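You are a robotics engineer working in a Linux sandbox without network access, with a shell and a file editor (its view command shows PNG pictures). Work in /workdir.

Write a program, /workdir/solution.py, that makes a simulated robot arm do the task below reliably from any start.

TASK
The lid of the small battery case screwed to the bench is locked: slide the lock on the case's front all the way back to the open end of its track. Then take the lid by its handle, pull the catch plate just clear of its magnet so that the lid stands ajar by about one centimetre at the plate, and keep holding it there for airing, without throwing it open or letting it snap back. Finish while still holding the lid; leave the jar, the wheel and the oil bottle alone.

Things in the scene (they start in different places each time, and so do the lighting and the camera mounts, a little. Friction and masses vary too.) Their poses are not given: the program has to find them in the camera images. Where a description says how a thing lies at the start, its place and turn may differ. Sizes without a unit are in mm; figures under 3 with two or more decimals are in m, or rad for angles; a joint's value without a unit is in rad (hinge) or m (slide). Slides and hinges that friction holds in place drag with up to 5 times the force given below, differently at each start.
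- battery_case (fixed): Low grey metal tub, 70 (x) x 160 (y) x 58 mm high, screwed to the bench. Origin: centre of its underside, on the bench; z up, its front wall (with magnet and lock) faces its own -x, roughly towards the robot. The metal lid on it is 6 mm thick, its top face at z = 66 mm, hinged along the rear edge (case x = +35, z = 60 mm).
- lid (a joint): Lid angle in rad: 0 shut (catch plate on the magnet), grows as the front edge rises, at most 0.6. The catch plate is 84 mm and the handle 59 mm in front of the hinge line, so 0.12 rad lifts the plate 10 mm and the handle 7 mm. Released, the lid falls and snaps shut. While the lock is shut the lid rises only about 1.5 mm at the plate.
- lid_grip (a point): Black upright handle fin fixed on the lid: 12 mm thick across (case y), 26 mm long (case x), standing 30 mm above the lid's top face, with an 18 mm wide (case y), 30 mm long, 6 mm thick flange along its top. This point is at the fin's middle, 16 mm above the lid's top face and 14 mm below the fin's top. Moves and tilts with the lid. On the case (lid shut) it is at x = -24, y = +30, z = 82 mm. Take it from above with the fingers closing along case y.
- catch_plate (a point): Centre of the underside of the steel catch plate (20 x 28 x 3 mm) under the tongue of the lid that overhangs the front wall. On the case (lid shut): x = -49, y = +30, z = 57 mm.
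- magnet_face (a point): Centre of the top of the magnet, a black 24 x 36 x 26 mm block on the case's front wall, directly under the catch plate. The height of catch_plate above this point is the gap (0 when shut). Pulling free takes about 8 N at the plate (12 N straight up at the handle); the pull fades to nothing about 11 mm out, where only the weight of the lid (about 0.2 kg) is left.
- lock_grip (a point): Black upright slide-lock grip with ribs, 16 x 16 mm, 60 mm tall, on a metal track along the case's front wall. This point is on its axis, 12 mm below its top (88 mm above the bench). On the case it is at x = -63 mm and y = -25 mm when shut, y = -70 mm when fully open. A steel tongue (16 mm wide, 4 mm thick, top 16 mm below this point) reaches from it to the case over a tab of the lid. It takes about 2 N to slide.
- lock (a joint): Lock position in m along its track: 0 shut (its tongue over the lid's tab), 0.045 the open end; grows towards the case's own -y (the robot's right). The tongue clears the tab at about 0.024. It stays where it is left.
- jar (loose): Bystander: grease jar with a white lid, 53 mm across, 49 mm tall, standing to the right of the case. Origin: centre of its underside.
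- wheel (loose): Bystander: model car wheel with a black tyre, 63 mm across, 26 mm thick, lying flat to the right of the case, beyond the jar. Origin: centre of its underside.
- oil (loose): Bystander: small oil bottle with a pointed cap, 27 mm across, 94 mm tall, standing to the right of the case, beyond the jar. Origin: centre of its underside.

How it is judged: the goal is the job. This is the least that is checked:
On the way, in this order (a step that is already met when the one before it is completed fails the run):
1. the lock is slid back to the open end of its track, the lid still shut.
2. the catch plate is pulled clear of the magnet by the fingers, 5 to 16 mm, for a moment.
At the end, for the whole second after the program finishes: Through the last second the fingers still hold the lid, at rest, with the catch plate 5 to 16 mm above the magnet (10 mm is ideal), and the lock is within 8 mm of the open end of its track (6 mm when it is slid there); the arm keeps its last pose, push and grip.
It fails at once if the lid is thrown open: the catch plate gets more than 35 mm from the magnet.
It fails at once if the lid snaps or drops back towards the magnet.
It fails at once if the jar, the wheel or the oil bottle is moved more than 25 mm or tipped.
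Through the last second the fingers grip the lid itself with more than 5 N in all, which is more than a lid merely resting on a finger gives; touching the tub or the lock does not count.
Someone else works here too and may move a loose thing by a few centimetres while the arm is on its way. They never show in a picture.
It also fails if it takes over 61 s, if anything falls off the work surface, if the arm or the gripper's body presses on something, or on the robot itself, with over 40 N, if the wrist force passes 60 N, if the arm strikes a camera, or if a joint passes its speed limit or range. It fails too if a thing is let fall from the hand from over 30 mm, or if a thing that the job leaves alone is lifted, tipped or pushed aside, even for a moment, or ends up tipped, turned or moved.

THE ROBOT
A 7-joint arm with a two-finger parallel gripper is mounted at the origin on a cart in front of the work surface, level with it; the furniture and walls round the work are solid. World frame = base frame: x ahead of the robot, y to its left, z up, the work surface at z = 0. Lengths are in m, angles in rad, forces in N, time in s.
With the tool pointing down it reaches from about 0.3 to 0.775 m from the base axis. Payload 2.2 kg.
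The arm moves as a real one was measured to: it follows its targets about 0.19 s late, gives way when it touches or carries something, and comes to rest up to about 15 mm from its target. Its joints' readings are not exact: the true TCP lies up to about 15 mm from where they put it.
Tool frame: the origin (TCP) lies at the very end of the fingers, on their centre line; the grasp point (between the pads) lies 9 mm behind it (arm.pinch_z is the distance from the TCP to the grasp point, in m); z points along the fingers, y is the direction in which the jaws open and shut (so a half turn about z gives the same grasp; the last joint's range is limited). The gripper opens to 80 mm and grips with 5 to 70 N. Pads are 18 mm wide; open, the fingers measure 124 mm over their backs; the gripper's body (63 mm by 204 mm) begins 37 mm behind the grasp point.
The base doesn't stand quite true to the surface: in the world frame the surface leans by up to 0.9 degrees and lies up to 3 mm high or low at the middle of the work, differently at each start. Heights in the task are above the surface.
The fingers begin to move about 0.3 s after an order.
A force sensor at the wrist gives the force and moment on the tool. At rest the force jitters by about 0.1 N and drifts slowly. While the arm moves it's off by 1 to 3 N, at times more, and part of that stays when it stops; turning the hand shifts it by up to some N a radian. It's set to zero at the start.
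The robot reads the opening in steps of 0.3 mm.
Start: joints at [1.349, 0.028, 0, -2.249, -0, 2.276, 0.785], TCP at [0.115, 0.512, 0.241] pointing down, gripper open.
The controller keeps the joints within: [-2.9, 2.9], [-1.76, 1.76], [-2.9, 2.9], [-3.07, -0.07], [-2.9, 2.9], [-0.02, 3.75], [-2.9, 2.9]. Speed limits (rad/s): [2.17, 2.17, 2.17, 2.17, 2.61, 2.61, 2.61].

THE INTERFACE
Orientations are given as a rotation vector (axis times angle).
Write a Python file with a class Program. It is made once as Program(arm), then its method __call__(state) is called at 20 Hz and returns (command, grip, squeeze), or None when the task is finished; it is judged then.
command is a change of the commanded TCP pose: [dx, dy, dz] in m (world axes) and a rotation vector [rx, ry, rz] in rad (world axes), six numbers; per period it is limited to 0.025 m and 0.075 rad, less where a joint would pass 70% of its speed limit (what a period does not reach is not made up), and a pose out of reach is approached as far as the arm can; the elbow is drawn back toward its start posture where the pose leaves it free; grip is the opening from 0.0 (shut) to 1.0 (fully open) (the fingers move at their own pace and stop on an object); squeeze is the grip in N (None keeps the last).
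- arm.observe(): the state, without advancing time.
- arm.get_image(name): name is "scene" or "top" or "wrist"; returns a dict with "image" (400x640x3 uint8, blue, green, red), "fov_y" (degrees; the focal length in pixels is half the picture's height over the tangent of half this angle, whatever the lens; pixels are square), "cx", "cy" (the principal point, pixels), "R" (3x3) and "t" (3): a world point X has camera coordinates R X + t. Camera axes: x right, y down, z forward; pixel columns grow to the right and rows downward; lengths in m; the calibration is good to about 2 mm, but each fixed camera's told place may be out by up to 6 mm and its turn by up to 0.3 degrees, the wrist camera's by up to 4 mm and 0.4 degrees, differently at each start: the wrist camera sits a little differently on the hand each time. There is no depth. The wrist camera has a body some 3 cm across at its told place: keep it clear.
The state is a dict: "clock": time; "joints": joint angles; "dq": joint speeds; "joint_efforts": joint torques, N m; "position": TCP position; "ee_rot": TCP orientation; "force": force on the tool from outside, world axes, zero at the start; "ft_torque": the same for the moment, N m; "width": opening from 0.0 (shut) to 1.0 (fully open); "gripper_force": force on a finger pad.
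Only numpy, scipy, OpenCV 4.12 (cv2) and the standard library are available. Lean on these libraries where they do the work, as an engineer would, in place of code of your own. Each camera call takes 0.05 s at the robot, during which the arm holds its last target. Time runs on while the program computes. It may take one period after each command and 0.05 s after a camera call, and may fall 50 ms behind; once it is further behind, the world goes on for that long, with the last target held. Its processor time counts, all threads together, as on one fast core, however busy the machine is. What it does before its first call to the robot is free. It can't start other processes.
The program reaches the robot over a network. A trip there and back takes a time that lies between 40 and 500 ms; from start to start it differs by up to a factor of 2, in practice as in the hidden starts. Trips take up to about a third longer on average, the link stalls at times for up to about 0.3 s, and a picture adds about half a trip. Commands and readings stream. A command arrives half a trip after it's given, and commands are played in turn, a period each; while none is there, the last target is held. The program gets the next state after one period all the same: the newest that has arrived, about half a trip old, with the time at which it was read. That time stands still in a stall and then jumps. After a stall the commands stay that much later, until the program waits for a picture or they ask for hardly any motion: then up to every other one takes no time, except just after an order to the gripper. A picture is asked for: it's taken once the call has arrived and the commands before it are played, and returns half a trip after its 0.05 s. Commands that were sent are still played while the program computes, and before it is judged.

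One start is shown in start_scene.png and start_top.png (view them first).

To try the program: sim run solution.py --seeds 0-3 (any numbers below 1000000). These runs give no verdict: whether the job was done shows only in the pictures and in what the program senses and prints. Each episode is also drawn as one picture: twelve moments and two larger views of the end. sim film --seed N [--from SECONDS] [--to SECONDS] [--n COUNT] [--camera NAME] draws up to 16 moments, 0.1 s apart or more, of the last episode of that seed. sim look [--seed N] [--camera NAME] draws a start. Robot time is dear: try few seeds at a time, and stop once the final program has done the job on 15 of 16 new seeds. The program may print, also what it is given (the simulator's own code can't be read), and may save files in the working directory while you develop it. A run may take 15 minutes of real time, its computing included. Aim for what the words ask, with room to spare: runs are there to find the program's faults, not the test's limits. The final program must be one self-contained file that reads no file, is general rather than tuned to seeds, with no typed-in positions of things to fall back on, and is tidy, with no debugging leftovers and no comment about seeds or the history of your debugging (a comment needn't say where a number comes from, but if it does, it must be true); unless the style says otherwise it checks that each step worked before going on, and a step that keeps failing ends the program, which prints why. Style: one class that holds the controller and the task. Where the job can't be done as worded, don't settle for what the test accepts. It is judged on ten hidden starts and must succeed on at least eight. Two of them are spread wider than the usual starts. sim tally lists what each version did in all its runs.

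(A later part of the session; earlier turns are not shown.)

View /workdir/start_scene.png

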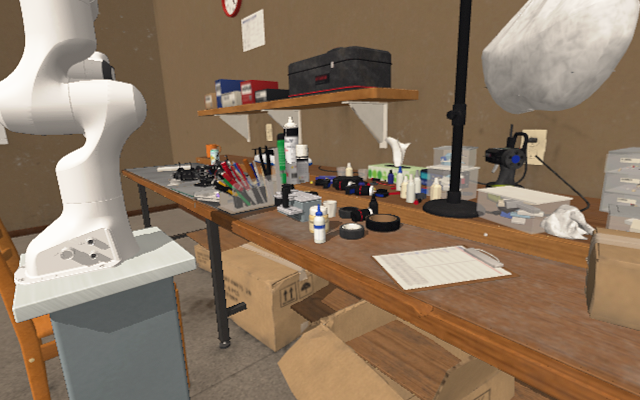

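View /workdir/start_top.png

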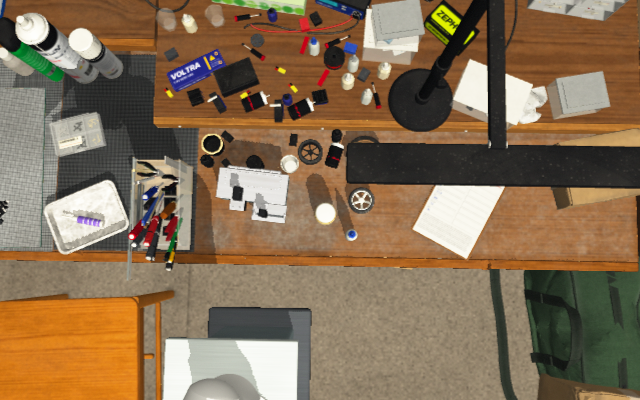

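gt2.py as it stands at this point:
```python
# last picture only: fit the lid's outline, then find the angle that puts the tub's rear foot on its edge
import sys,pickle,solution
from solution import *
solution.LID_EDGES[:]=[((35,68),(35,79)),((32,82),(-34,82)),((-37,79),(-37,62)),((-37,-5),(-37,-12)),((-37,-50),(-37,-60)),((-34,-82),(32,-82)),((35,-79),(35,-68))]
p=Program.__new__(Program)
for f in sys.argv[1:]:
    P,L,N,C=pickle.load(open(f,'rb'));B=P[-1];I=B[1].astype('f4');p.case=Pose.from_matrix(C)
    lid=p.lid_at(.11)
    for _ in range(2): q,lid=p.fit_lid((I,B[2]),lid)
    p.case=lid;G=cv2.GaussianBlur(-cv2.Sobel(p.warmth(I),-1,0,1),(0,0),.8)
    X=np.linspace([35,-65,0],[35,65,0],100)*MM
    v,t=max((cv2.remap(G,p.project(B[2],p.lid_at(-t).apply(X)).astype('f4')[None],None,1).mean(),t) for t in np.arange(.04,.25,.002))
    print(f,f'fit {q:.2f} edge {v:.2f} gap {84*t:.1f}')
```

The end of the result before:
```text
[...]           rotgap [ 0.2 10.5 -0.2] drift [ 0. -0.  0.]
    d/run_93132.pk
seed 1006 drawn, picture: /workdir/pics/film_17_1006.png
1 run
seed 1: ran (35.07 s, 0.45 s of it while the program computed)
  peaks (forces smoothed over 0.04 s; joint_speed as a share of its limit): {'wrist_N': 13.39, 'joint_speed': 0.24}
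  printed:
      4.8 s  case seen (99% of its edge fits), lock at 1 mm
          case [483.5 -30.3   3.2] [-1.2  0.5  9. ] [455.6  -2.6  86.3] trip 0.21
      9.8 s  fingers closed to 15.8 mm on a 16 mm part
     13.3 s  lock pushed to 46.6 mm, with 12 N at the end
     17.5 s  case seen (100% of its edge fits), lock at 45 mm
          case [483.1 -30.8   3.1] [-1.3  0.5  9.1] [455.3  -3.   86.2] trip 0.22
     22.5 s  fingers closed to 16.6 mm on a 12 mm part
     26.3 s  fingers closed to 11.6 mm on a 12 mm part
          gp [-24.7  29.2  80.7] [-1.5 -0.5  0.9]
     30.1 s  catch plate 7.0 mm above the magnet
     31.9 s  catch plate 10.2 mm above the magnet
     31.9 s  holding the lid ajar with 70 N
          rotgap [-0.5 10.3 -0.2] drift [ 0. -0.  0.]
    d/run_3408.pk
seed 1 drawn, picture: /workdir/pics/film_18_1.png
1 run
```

```bash
cd /workdir; python3 gt2.py d/run_93132.pk d/run_3408.pk; sim run solution.py --seeds 2000-2005 | tee f1.log | grep -v "drawn\|printed"
```

```text
d/run_93132.pk fit 0.88 edge 0.24 gap 10.4
d/run_3408.pk fit 0.95 edge 0.37 gap 10.1
seed 2000: ran (30.02 s, 0.42 s of it while the program computed)
  peaks (forces smoothed over 0.04 s; joint_speed as a share of its limit): {'wrist_N': 15.25, 'joint_speed': 0.26}
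      5.0 s  case seen (100% of its edge fits), lock at 4 mm
     10.1 s  fingers closed to 15.8 mm on a 16 mm part
     13.4 s  lock pushed to 46.2 mm, with 12 N at the end
     17.8 s  case seen (100% of its edge fits), lock at 45 mm
     23.1 s  fingers closed to 11.6 mm on a 12 mm part
     26.7 s  catch plate 7.3 mm above the magnet
     28.5 s  catch plate 10.2 mm above the magnet
     28.5 s  holding the lid ajar with 70 N
seed 2001: ran (30.29 s, 0.42 s of it while the program computed)
  peaks (forces smoothed over 0.04 s; joint_speed as a share of its limit): {'wrist_N': 10.15, 'joint_speed': 0.27}
      5.4 s  case seen (100% of its edge fits), lock at 5 mm
     10.6 s  fingers closed to 15.8 mm on a 16 mm part
     13.7 s  lock pushed to 46.8 mm, with 6 N at the end
     18.2 s  case seen (100% of its edge fits), lock at 45 mm
     23.6 s  fingers closed to 11.6 mm on a 12 mm part
     27.1 s  catch plate 7.6 mm above the magnet
     28.8 s  catch plate 10.3 mm above the magnet
     28.8 s  holding the lid ajar with 70 N
seed 2002: ran (30.54 s, 0.44 s of it while the program computed)
  peaks (forces smoothed over 0.04 s; joint_speed as a share of its limit): {'wrist_N': 9.74, 'joint_speed': 0.24}
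      5.1 s  case seen (100% of its edge fits), lock at 5 mm
     10.2 s  fingers closed to 15.8 mm on a 16 mm part
     13.3 s  lock pushed to 45.9 mm, with 7 N at the end
     17.8 s  case seen (98% of its edge fits), lock at 45 mm
     23.6 s  fingers closed to 11.6 mm on a 12 mm part
     27.1 s  catch plate 7.1 mm above the magnet
     29.0 s  catch plate 10.0 mm above the magnet
     29.0 s  holding the lid ajar with 70 N
seed 2003: ran (29.57 s, 0.43 s of it while the program computed)
  peaks (forces smoothed over 0.04 s; joint_speed as a share of its limit): {'wrist_N': 16.9, 'joint_speed': 0.24}
      4.9 s  case seen (99% of its edge fits), lock at 0 mm
      9.8 s  fingers closed to 15.8 mm on a 16 mm part
     13.6 s  lock pushed to 46.7 mm, with 14 N at the end
     17.8 s  case seen (100% of its edge fits), lock at 45 mm
     22.8 s  fingers closed to 11.6 mm on a 12 mm part
     26.4 s  catch plate 7.6 mm above the magnet
     28.1 s  catch plate 10.2 mm above the magnet
     28.1 s  holding the lid ajar with 70 N
seed 2004: ran (30.57 s, 0.42 s of it while the program computed)
  peaks (forces smoothed over 0.04 s; joint_speed as a share of its limit): {'wrist_N': 12.03, 'joint_speed': 0.27}
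      5.5 s  case seen (100% of its edge fits), lock at 3 mm
     10.9 s  fingers closed to 15.8 mm on a 16 mm part
     14.2 s  lock pushed to 46.3 mm, with 9 N at the end
     18.6 s  case seen (100% of its edge fits), lock at 45 mm
     23.8 s  fingers closed to 11.6 mm on a 12 mm part
     27.3 s  catch plate 7.3 mm above the magnet
     29.0 s  catch plate 10.2 mm above the magnet
     29.0 s  holding the lid ajar with 70 N
seed 2005: ran (29.57 s, 0.44 s of it while the program computed)
  peaks (forces smoothed over 0.04 s; joint_speed as a share of its limit): {'wrist_N': 10.44, 'joint_speed': 0.26}
      5.1 s  case seen (100% of its edge fits), lock at 2 mm
     10.3 s  fingers closed to 15.8 mm on a 16 mm part
     13.3 s  lock pushed to 43.8 mm, with 8 N at the end
     17.5 s  case seen (100% of its edge fits), lock at 45 mm
     22.8 s  fingers closed to 11.6 mm on a 12 mm part
     26.3 s  catch plate 7.2 mm above the magnet
     28.0 s  catch plate 10.1 mm above the magnet
     28.0 s  holding the lid ajar with 70 N
6 run
```

```bash
cd /workdir; sim run solution.py --seeds 2006-2010 | tee f2.log | grep -v "drawn\|printed"
```

```text
seed 2006: ran (29.82 s, 0.42 s of it while the program computed)
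  peaks (forces smoothed over 0.04 s; joint_speed as a share of its limit): {'wrist_N': 11.87, 'joint_speed': 0.25}
      5.1 s  case seen (100% of its edge fits), lock at 11 mm
     10.1 s  fingers closed to 15.8 mm on a 16 mm part
     13.1 s  lock pushed to 46.5 mm, with 9 N at the end
     17.6 s  case seen (99% of its edge fits), lock at 45 mm
     22.9 s  fingers closed to 11.6 mm on a 12 mm part
     26.5 s  catch plate 7.5 mm above the magnet
     28.3 s  catch plate 10.2 mm above the magnet
     28.3 s  holding the lid ajar with 70 N
seed 2007: ran (29.17 s, 0.42 s of it while the program computed)
  peaks (forces smoothed over 0.04 s; joint_speed as a share of its limit): {'wrist_N': 10.07, 'joint_speed': 0.28}
      4.9 s  case seen (100% of its edge fits), lock at 9 mm
      9.8 s  fingers closed to 15.8 mm on a 16 mm part
     12.5 s  lock pushed to 43.2 mm, with 7 N at the end
     17.1 s  case seen (100% of its edge fits), lock at 45 mm
     22.4 s  fingers closed to 11.6 mm on a 12 mm part
     25.9 s  catch plate 7.6 mm above the magnet
     27.7 s  catch plate 10.2 mm above the magnet
     27.7 s  holding the lid ajar with 70 N
seed 2008: ran (29.82 s, 0.42 s of it while the program computed)
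  peaks (forces smoothed over 0.04 s; joint_speed as a share of its limit): {'wrist_N': 16.69, 'joint_speed': 0.24}
      4.8 s  case seen (100% of its edge fits), lock at 6 mm
      9.8 s  fingers closed to 15.8 mm on a 16 mm part
     13.5 s  lock pushed to 46.3 mm, with 14 N at the end
     17.7 s  case seen (99% of its edge fits), lock at 45 mm
     23.2 s  fingers closed to 11.6 mm on a 12 mm part
     26.7 s  catch plate 7.6 mm above the magnet
     28.3 s  catch plate 10.2 mm above the magnet
     28.3 s  holding the lid ajar with 70 N
seed 2009: ran (29.56 s, 0.42 s of it while the program computed)
  peaks (forces smoothed over 0.04 s; joint_speed as a share of its limit): {'wrist_N': 15.25, 'joint_speed': 0.28}
      4.9 s  case seen (100% of its edge fits), lock at 1 mm
     10.3 s  fingers closed to 15.8 mm on a 16 mm part
     13.9 s  lock pushed to 45.9 mm, with 12 N at the end
     18.0 s  case seen (100% of its edge fits), lock at 45 mm
     23.1 s  fingers closed to 11.6 mm on a 12 mm part
     26.5 s  catch plate 7.7 mm above the magnet
     28.1 s  catch plate 10.2 mm above the magnet
     28.1 s  holding the lid ajar with 70 N
seed 2010: ran (28.66 s, 0.4 s of it while the program computed)
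  peaks (forces smoothed over 0.04 s; joint_speed as a share of its limit): {'wrist_N': 11.04, 'joint_speed': 0.27}
      4.9 s  case seen (100% of its edge fits), lock at 10 mm
     10.0 s  fingers closed to 15.8 mm on a 16 mm part
     13.0 s  lock pushed to 45.5 mm, with 9 N at the end
     17.1 s  case seen (100% of its edge fits), lock at 45 mm
     22.1 s  fingers closed to 11.6 mm on a 12 mm part
     25.6 s  catch plate 7.5 mm above the magnet
     27.2 s  catch plate 10.2 mm above the magnet
     27.2 s  holding the lid ajar with 70 N
5 run
```

```bash
cd /workdir; sim run solution.py --seeds 2011-2015 | tee f3.log | grep -v "drawn\|printed"; sim tally; python3 -c "
import cv2,glob,numpy as np
im=[cv2.resize(cv2.imread(glob.glob(f'pics/film_*_{s}.png')[0])[675:,:600],(480,360),interpolation=cv2.INTER_AREA) for s in range(2000,2016)]
cv2.imwrite('m.png',np.vstack([np.hstack(im[i:i+4]) for i in range(0,16,4)]))"; sed -n 1,225p solution.py
```

View /workdir/m.png

```text
seed 2011: ran (28.96 s, 0.41 s of it while the program computed)
  peaks (forces smoothed over 0.04 s; joint_speed as a share of its limit): {'wrist_N': 9.7, 'joint_speed': 0.27}
      4.8 s  case seen (100% of its edge fits), lock at 11 mm
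     10.0 s  fingers closed to 15.8 mm on a 16 mm part
     12.8 s  lock pushed to 44.5 mm, with 8 N at the end
     17.0 s  case seen (100% of its edge fits), lock at 45 mm
     22.2 s  fingers closed to 11.6 mm on a 12 mm part
     25.7 s  catch plate 7.1 mm above the magnet
     27.5 s  catch plate 10.1 mm above the magnet
     27.5 s  holding the lid ajar with 70 N
seed 2012: ran (29.51 s, 0.42 s of it while the program computed)
  peaks (forces smoothed over 0.04 s; joint_speed as a share of its limit): {'wrist_N': 15.88, 'joint_speed': 0.27}
      5.0 s  case seen (100% of its edge fits), lock at 12 mm
     10.4 s  fingers closed to 15.8 mm on a 16 mm part
     13.3 s  lock pushed to 45.6 mm, with 11 N at the end
     17.5 s  case seen (100% of its edge fits), lock at 45 mm
     22.8 s  fingers closed to 11.6 mm on a 12 mm part
     26.2 s  catch plate 7.6 mm above the magnet
     28.0 s  catch plate 10.1 mm above the magnet
     28.0 s  holding the lid ajar with 72 N
seed 2013: ran (29.58 s, 0.42 s of it while the program computed)
  peaks (forces smoothed over 0.04 s; joint_speed as a share of its limit): {'wrist_N': 15.3, 'joint_speed': 0.28}
      5.0 s  case seen (100% of its edge fits), lock at 7 mm
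     10.4 s  fingers closed to 15.8 mm on a 16 mm part
     13.6 s  lock pushed to 45.8 mm, with 13 N at the end
     17.9 s  case seen (100% of its edge fits), lock at 45 mm
     22.9 s  fingers closed to 11.6 mm on a 12 mm part
     26.4 s  catch plate 7.0 mm above the magnet
     28.1 s  catch plate 10.3 mm above the magnet
     28.1 s  holding the lid ajar with 70 N
seed 2014: ran (31.75 s, 0.4 s of it while the program computed)
  peaks (forces smoothed over 0.04 s; joint_speed as a share of its limit): {'wrist_N': 10.94, 'joint_speed': 0.23}
      5.0 s  case seen (100% of its edge fits), lock at 4 mm
     11.5 s  fingers closed to 15.8 mm on a 16 mm part
     14.4 s  lock pushed to 44.6 mm, with 9 N at the end
     18.8 s  case seen (100% of its edge fits), lock at 45 mm
     24.8 s  fingers closed to 11.6 mm on a 12 mm part
     28.3 s  catch plate 6.1 mm above the magnet
     30.2 s  catch plate 9.8 mm above the magnet
     30.2 s  holding the lid ajar with 70 N
seed 2015: ran (29.94 s, 0.42 s of it while the program computed)
  peaks (forces smoothed over 0.04 s; joint_speed as a share of its limit): {'wrist_N': 15.07, 'joint_speed': 0.27}
      5.0 s  case seen (100% of its edge fits), lock at 11 mm
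     10.4 s  fingers closed to 15.8 mm on a 16 mm part
     13.6 s  lock pushed to 46.3 mm, with 13 N at the end
     17.9 s  case seen (100% of its edge fits), lock at 45 mm
     23.1 s  fingers closed to 11.6 mm on a 12 mm part
     26.6 s  catch plate 7.6 mm above the magnet
     28.4 s  catch plate 10.2 mm above the magnet
     28.4 s  holding the lid ajar with 70 N
5 run
version 1, probe.py: 1 runs, on seeds 0; peak wrist force 0 N, highest fall 0 mm, largest shift of a thing to be left alone 0 mm
version 2, dev.py: 1 runs, on seeds 1; peak wrist force 17 N, highest fall 0 mm, largest shift of a thing to be left alone 0 mm
version 3, dev.py: 3 runs, on seeds 8,24,45; peak wrist force 15 N, highest fall 0 mm, largest shift of a thing to be left alone 0 mm
version 4, stress.py: 1 runs, on seeds 11; peak wrist force 10 N, highest fall 0 mm, largest shift of a thing to be left alone 0 mm
version 5, solution.py: 10 runs, on seeds 1000-1009; peak wrist force 16 N, highest fall 0 mm, largest shift of a thing to be left alone 0 mm
version 6, stress.py: 1 runs, on seeds 1006; peak wrist force 10 N, highest fall 0 mm, largest shift of a thing to be left alone 0 mm
version 7, stress.py: 1 runs, on seeds 1; peak wrist force 13 N, highest fall 0 mm, largest shift of a thing to be left alone 0 mm
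version 8, solution.py as it stands: 16 runs, on seeds 2000-2015; peak wrist force 17 N, highest fall 0 mm, largest shift of a thing to be left alone 0 mm
"""Unlock the battery case, then hold its lid ajar by the handle.

The top camera finds the case roughly. The wrist camera then places it in the
frame of the arm's own readings, so that most of their error cancels. The arm
is soft in translation but stiff in rotation: to keep the lid from jumping when
the magnet lets go, the hand clamps the handle and turns about the hinge line.
"""
import cv2
import numpy as np
from scipy.ndimage import gaussian_filter1d
from scipy.optimize import least_squares
from scipy.spatial.transform import RigidTransform as Pose
from scipy.spatial.transform import Rotation

MM = 1e-3

# The robot.
PERIOD = 0.05
FULL_OPENING = 80 * MM
DOWN = Rotation.from_rotvec([np.pi, 0, 0])
WORK_CENTRE, WORK_SPAN = np.array([0.53, 0.0, 0.0]), (0.24, 0.35)  # the area in reach

# The case, in its own frame.
HINGE = np.array([35, 0, 60]) * MM
PLATE = np.array([-49, 30, 57]) * MM
HANDLE = np.array([-24, 30, 79.5]) * MM  # where the pads fit between its foot and flange
LOCK = np.array([-63, -25, 88]) * MM
LOCK_WAY = np.array([0, -1, 0])
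LOCK_TRAVEL = 45 * MM
LOCK_WIDTH = 16 * MM
FIN_WIDTH, FLANGE_WIDTH, FOOT_WIDTH = 12 * MM, 18 * MM, 20.5 * MM  # parts of the handle
LID_TOP = 66 * MM

# Its looks from above, in mm. A box is its ranges in x, y and z.
LID_BOX = ((-37, 35), (-82, 82), (66, 66))
METAL_BOXES = [LID_BOX,
               ((35, 42), (-63, 63), (63, 63)),  # hinge
               ((-62, -37), (13, 47), (66, 66)),  # tongue over the magnet
               ((-77, -35), (-85, -5), (40, 40))]  # track
HANDLE_BOX = ((-39, -9), (21, 39), (66, 96))
LOCK_BOX = ((-71, -55), (-33, -17), (74, 100))
LID_EDGES = [((35, 68), (35, 79)), ((32, 82), (-34, 82)),  # free edges, anticlockwise
             ((-37, 79), (-37, 55)), ((-41, 47), (-59, 47)),
             ((-62, 43), (-62, 17)), ((-59, 13), (-41, 13)),
             ((-34, -82), (32, -82)), ((35, -79), (35, -68))]

# The plan.
VIEWPOINT = np.array([-48, 35, 160]) * MM  # grasp point in the case's frame
CLEARANCE = 40 * MM  # height above a grasp at which the hand moves sideways
OPEN_GRIP = 44 * MM / FULL_OPENING
LOCK_SQUEEZE, HANDLE_SQUEEZE = 30.0, 70.0
BUMP_FORCE, JAM_FORCE = 10.0, 28.0
LOCK_TOLERANCE = 3 * MM
GAP, GAP_LOW, GAP_HIGH = 10 * MM, 9 * MM, 13.5 * MM
TRIES = 3
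TIME_LIMIT = 59.0


class StepFailed(Exception):
    """A step did not work and trying again will not help."""


class Program:
    """Controller and task. Steps are generators that yield one command a period."""

    def __init__(self, arm):
        self.arm = arm
        self.state = arm.observe()
        self.target = self.tool
        self.grip, self.squeeze = 1.0, LOCK_SQUEEZE
        self.trip = 0.5  # network round trip, timed anew with each picture
        self.case = None  # pose of the case
        self.lock = None  # position of the lock along its track
        self.steps = self.task()

    def __call__(self, state):
        self.state = state
        try:
            if state["clock"] > TIME_LIMIT:
                raise StepFailed("out of time")
            return next(self.steps, None)
        except StepFailed as why:
            self.report(f"STOPPED: {why}")
            return None

    def report(self, text):
        print(f"{self.state['clock']:5.1f} s  {text}")

    # ---------------------------------------------------------------- task

    def task(self):
        self.find_case()
        yield from self.swing(self.hand_at(VIEWPOINT, above=0.1), 2.6)
        self.grip = OPEN_GRIP
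        yield from self.survey()
        yield from self.unlock()
        yield from self.take_handle()
        yield from self.hold_ajar()

    def find_case(self):
        """Find the case roughly, with the top camera."""
        yaws = np.radians(np.arange(-45, 46, 3))
        for tint in (0, 0.05, -0.05):
            view = self.picture("top")
            score, self.case = self.match_case(view, WORK_CENTRE, WORK_SPAN, yaws, tint)
            if score > 0.55:
                return
        raise StepFailed("the top camera does not show the case")

    def survey(self):
        """Measure the case's pose and the lock's position with the wrist camera."""
        for sidestep in (0, 25 * MM, -30 * MM):
            yield from self.move(self.hand_at(VIEWPOINT + [0, sidestep, 0]), 1.0)
            yield from self.settle()
            view = self.picture("wrist")
            agreement, case = self.fit_lid(view, self.match_near(view, self.case))
            if agreement > 0.65 and np.hypot(*case.rotation.as_rotvec()[:2]) < np.radians(4):
                self.case = case
                self.lock = self.find_lock(view)
                self.report(f"case seen ({agreement:.0%} of its edge fits), "
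                            f"lock at {self.lock / MM:.0f} mm")
                return
            self.report(f"poor view of the case ({agreement:.0%} of its edge fits)")
        raise StepFailed("the wrist camera cannot place the case")

    def unlock(self):
        for _ in range(TRIES):
            if ((yield from self.approach(LOCK + self.lock * LOCK_WAY))
                    and (yield from self.close_on(LOCK_WIDTH, LOCK_SQUEEZE))):
                yield from self.slide_lock()
            yield from self.let_go()
            yield from self.survey()
            if self.lock > LOCK_TRAVEL - LOCK_TOLERANCE:
                return
        raise StepFailed(f"the lock does not slide beyond {self.lock / MM:.0f} mm")

    def slide_lock(self):
        """Push the held lock until it stands at its stop, then ease off."""
        way = self.case.rotation.apply(LOCK_WAY)
        start = last_moved = self.state
        for _ in range(round(8.0 / PERIOD)):
            place = self.lock + (self.state["position"] - start["position"]) @ way
            if (self.state["position"] - last_moved["position"]) @ way > 1 * MM:
                last_moved = self.state
            stalled = self.state["clock"] - last_moved["clock"] > 0.35
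            if self.force > JAM_FORCE or (stalled and place > LOCK_TRAVEL - 2 * LOCK_TOLERANCE):
                break
            speed = 30 * MM if place < 15 * MM else 14 * MM
            yield self.command(Pose.from_translation(way * speed * PERIOD) * self.target)
        self.report(f"lock pushed to {place / MM:.1f} mm, with {self.force:.0f} N at the end")
        lead = (self.target.translation - self.state["position"]) @ way
        yield from self.move(Pose.from_translation(way * (2 * MM - lead)) * self.target, 0.5)
        yield from self.wait(0.2)

    def take_handle(self):
        for _ in range(TRIES):
            if (yield from self.approach(HANDLE)) and (yield from self.clamp_fin()):
                return
            yield from self.let_go()
            yield from self.survey()
        raise StepFailed("the fingers do not get hold of the handle")

    def clamp_fin(self):
        """Close on the fin; go higher if the foot stops the pads, lower if the flange does."""
        for step in np.array([3, 2.5, 2]) * MM:
            if (yield from self.close_on(FIN_WIDTH, HANDLE_SQUEEZE)):
                return True
            if self.opening < FIN_WIDTH:
                return False
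            on_foot = self.opening > (FLANGE_WIDTH + FOOT_WIDTH) / 2
            point = np.r_[HANDLE[:2], self.grasp_point[2] + (step if on_foot else -step)]
            yield from self.open_fingers()
            if not (yield from self.reach(self.hand_at(point), 0.3, JAM_FORCE)):
                return False
        return (yield from self.close_on(FIN_WIDTH, HANDLE_SQUEEZE))

    def hold_ajar(self):
        """Turn the hand about the hinge, in stages, until the measured gap is right."""
        yield from self.wait(0.3)
        shut = self.case.inv() * self.target
        shut_point = self.grasp_point
        plate_arm = HINGE[0] - PLATE[0]
        leverage = plate_arm / (HINGE[0] - shut_point[0])
        angle, turn = 0.0, GAP / plate_arm
        for _ in range(8):
            rate = 0.06 if turn > 0 else 0.025
            periods = int(np.ceil(abs(turn) / rate / PERIOD))
            for _ in range(periods):
                if self.force > JAM_FORCE:
                    raise StepFailed(f"the lid resists with {self.force:.0f} N")
                angle += turn / periods
                yield self.command(self.lid_at(angle) * shut)
            yield from self.wait(0.5)
            yield from self.settle()
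            if not self.holding(FIN_WIDTH):
                raise StepFailed("the handle has slipped from the fingers")
            gap = (self.grasp_point[2] - shut_point[2]) * leverage
            self.report(f"catch plate {gap / MM:.1f} mm above the magnet")
            if GAP_LOW <= gap <= GAP_HIGH:
                self.report(f"holding the lid ajar with {self.state['gripper_force']:.0f} N")
                return
            turn = np.clip((GAP - gap) / plate_arm, -0.04, 0.04)
        raise StepFailed("the lid does not come to rest ajar")

    def approach(self, point):
        """Bring the open pads to a point of the case from above; return whether they got there."""
        arrived = ((yield from self.move(self.hand_at(point, CLEARANCE), 1.0, BUMP_FORCE))
                   and (yield from self.reach(self.hand_at(point), 1.0, BUMP_FORCE)))
        if not arrived:
            self.report(f"the hand did not get to its grasp ({self.force:.0f} N on it)")
        return arrived

    def close_on(self, width, squeeze):
        """Close the fingers; return whether they hold a part of this width."""
        self.grip, self.squeeze = 0.0, squeeze
        yield from self.wait(2.5, until=lambda: self.state["gripper_force"] > squeeze / 2)
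        yield from self.wait(0.3)
        self.report(f"fingers closed to {self.opening / MM:.1f} mm on a {width / MM:.0f} mm part")
        return self.holding(width)

    def open_fingers(self):
        self.grip = OPEN_GRIP
        if not (yield from self.wait(3.0, until=lambda: self.state["width"] > 0.8 * OPEN_GRIP)):
            raise StepFailed("the fingers do not open")
```

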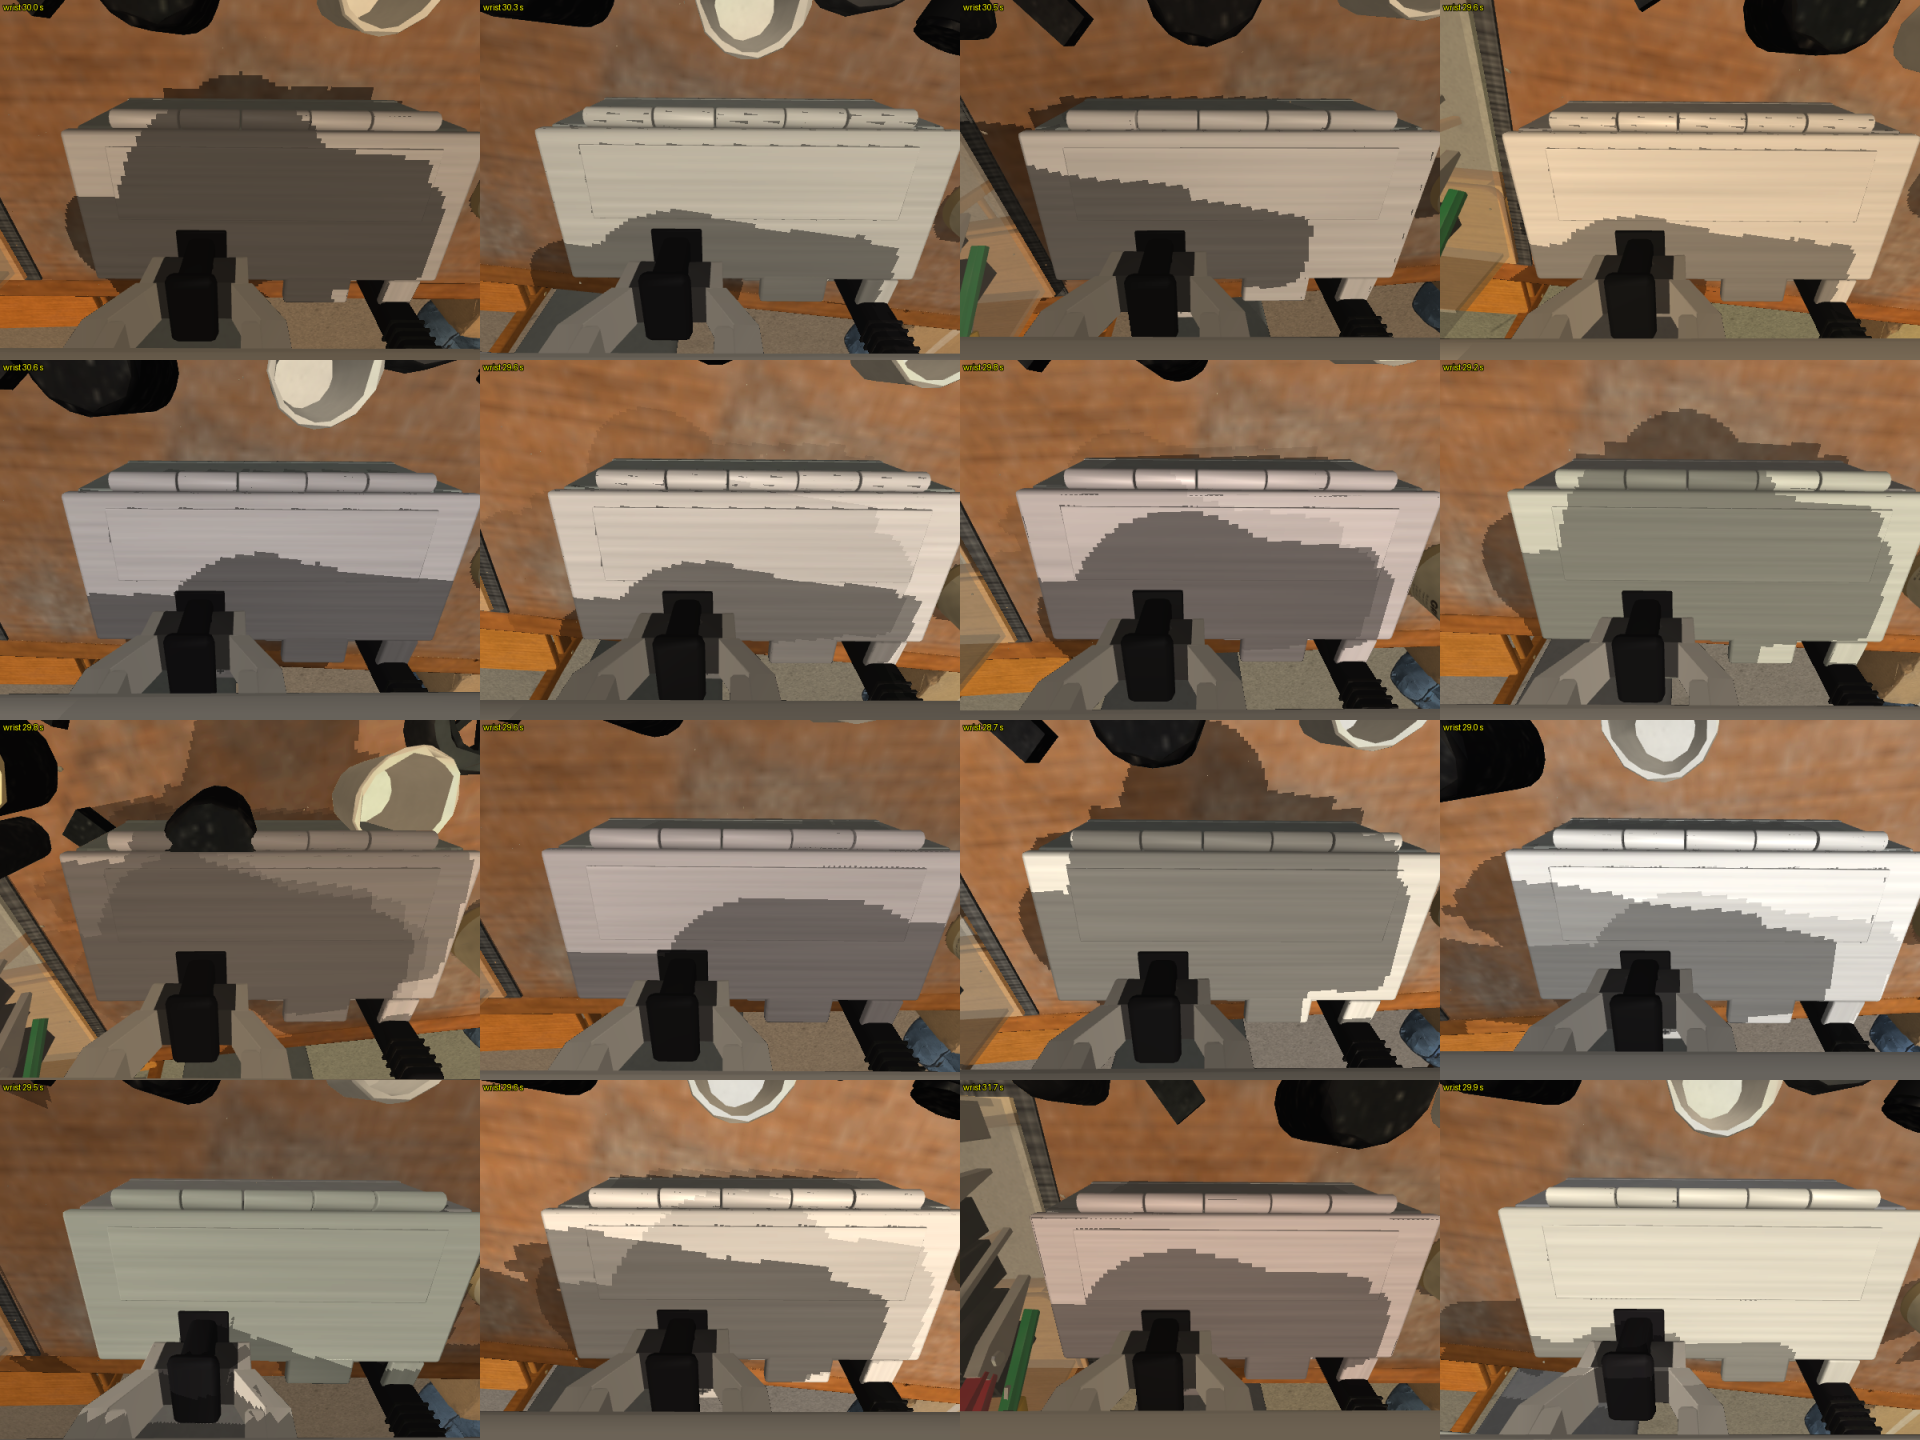

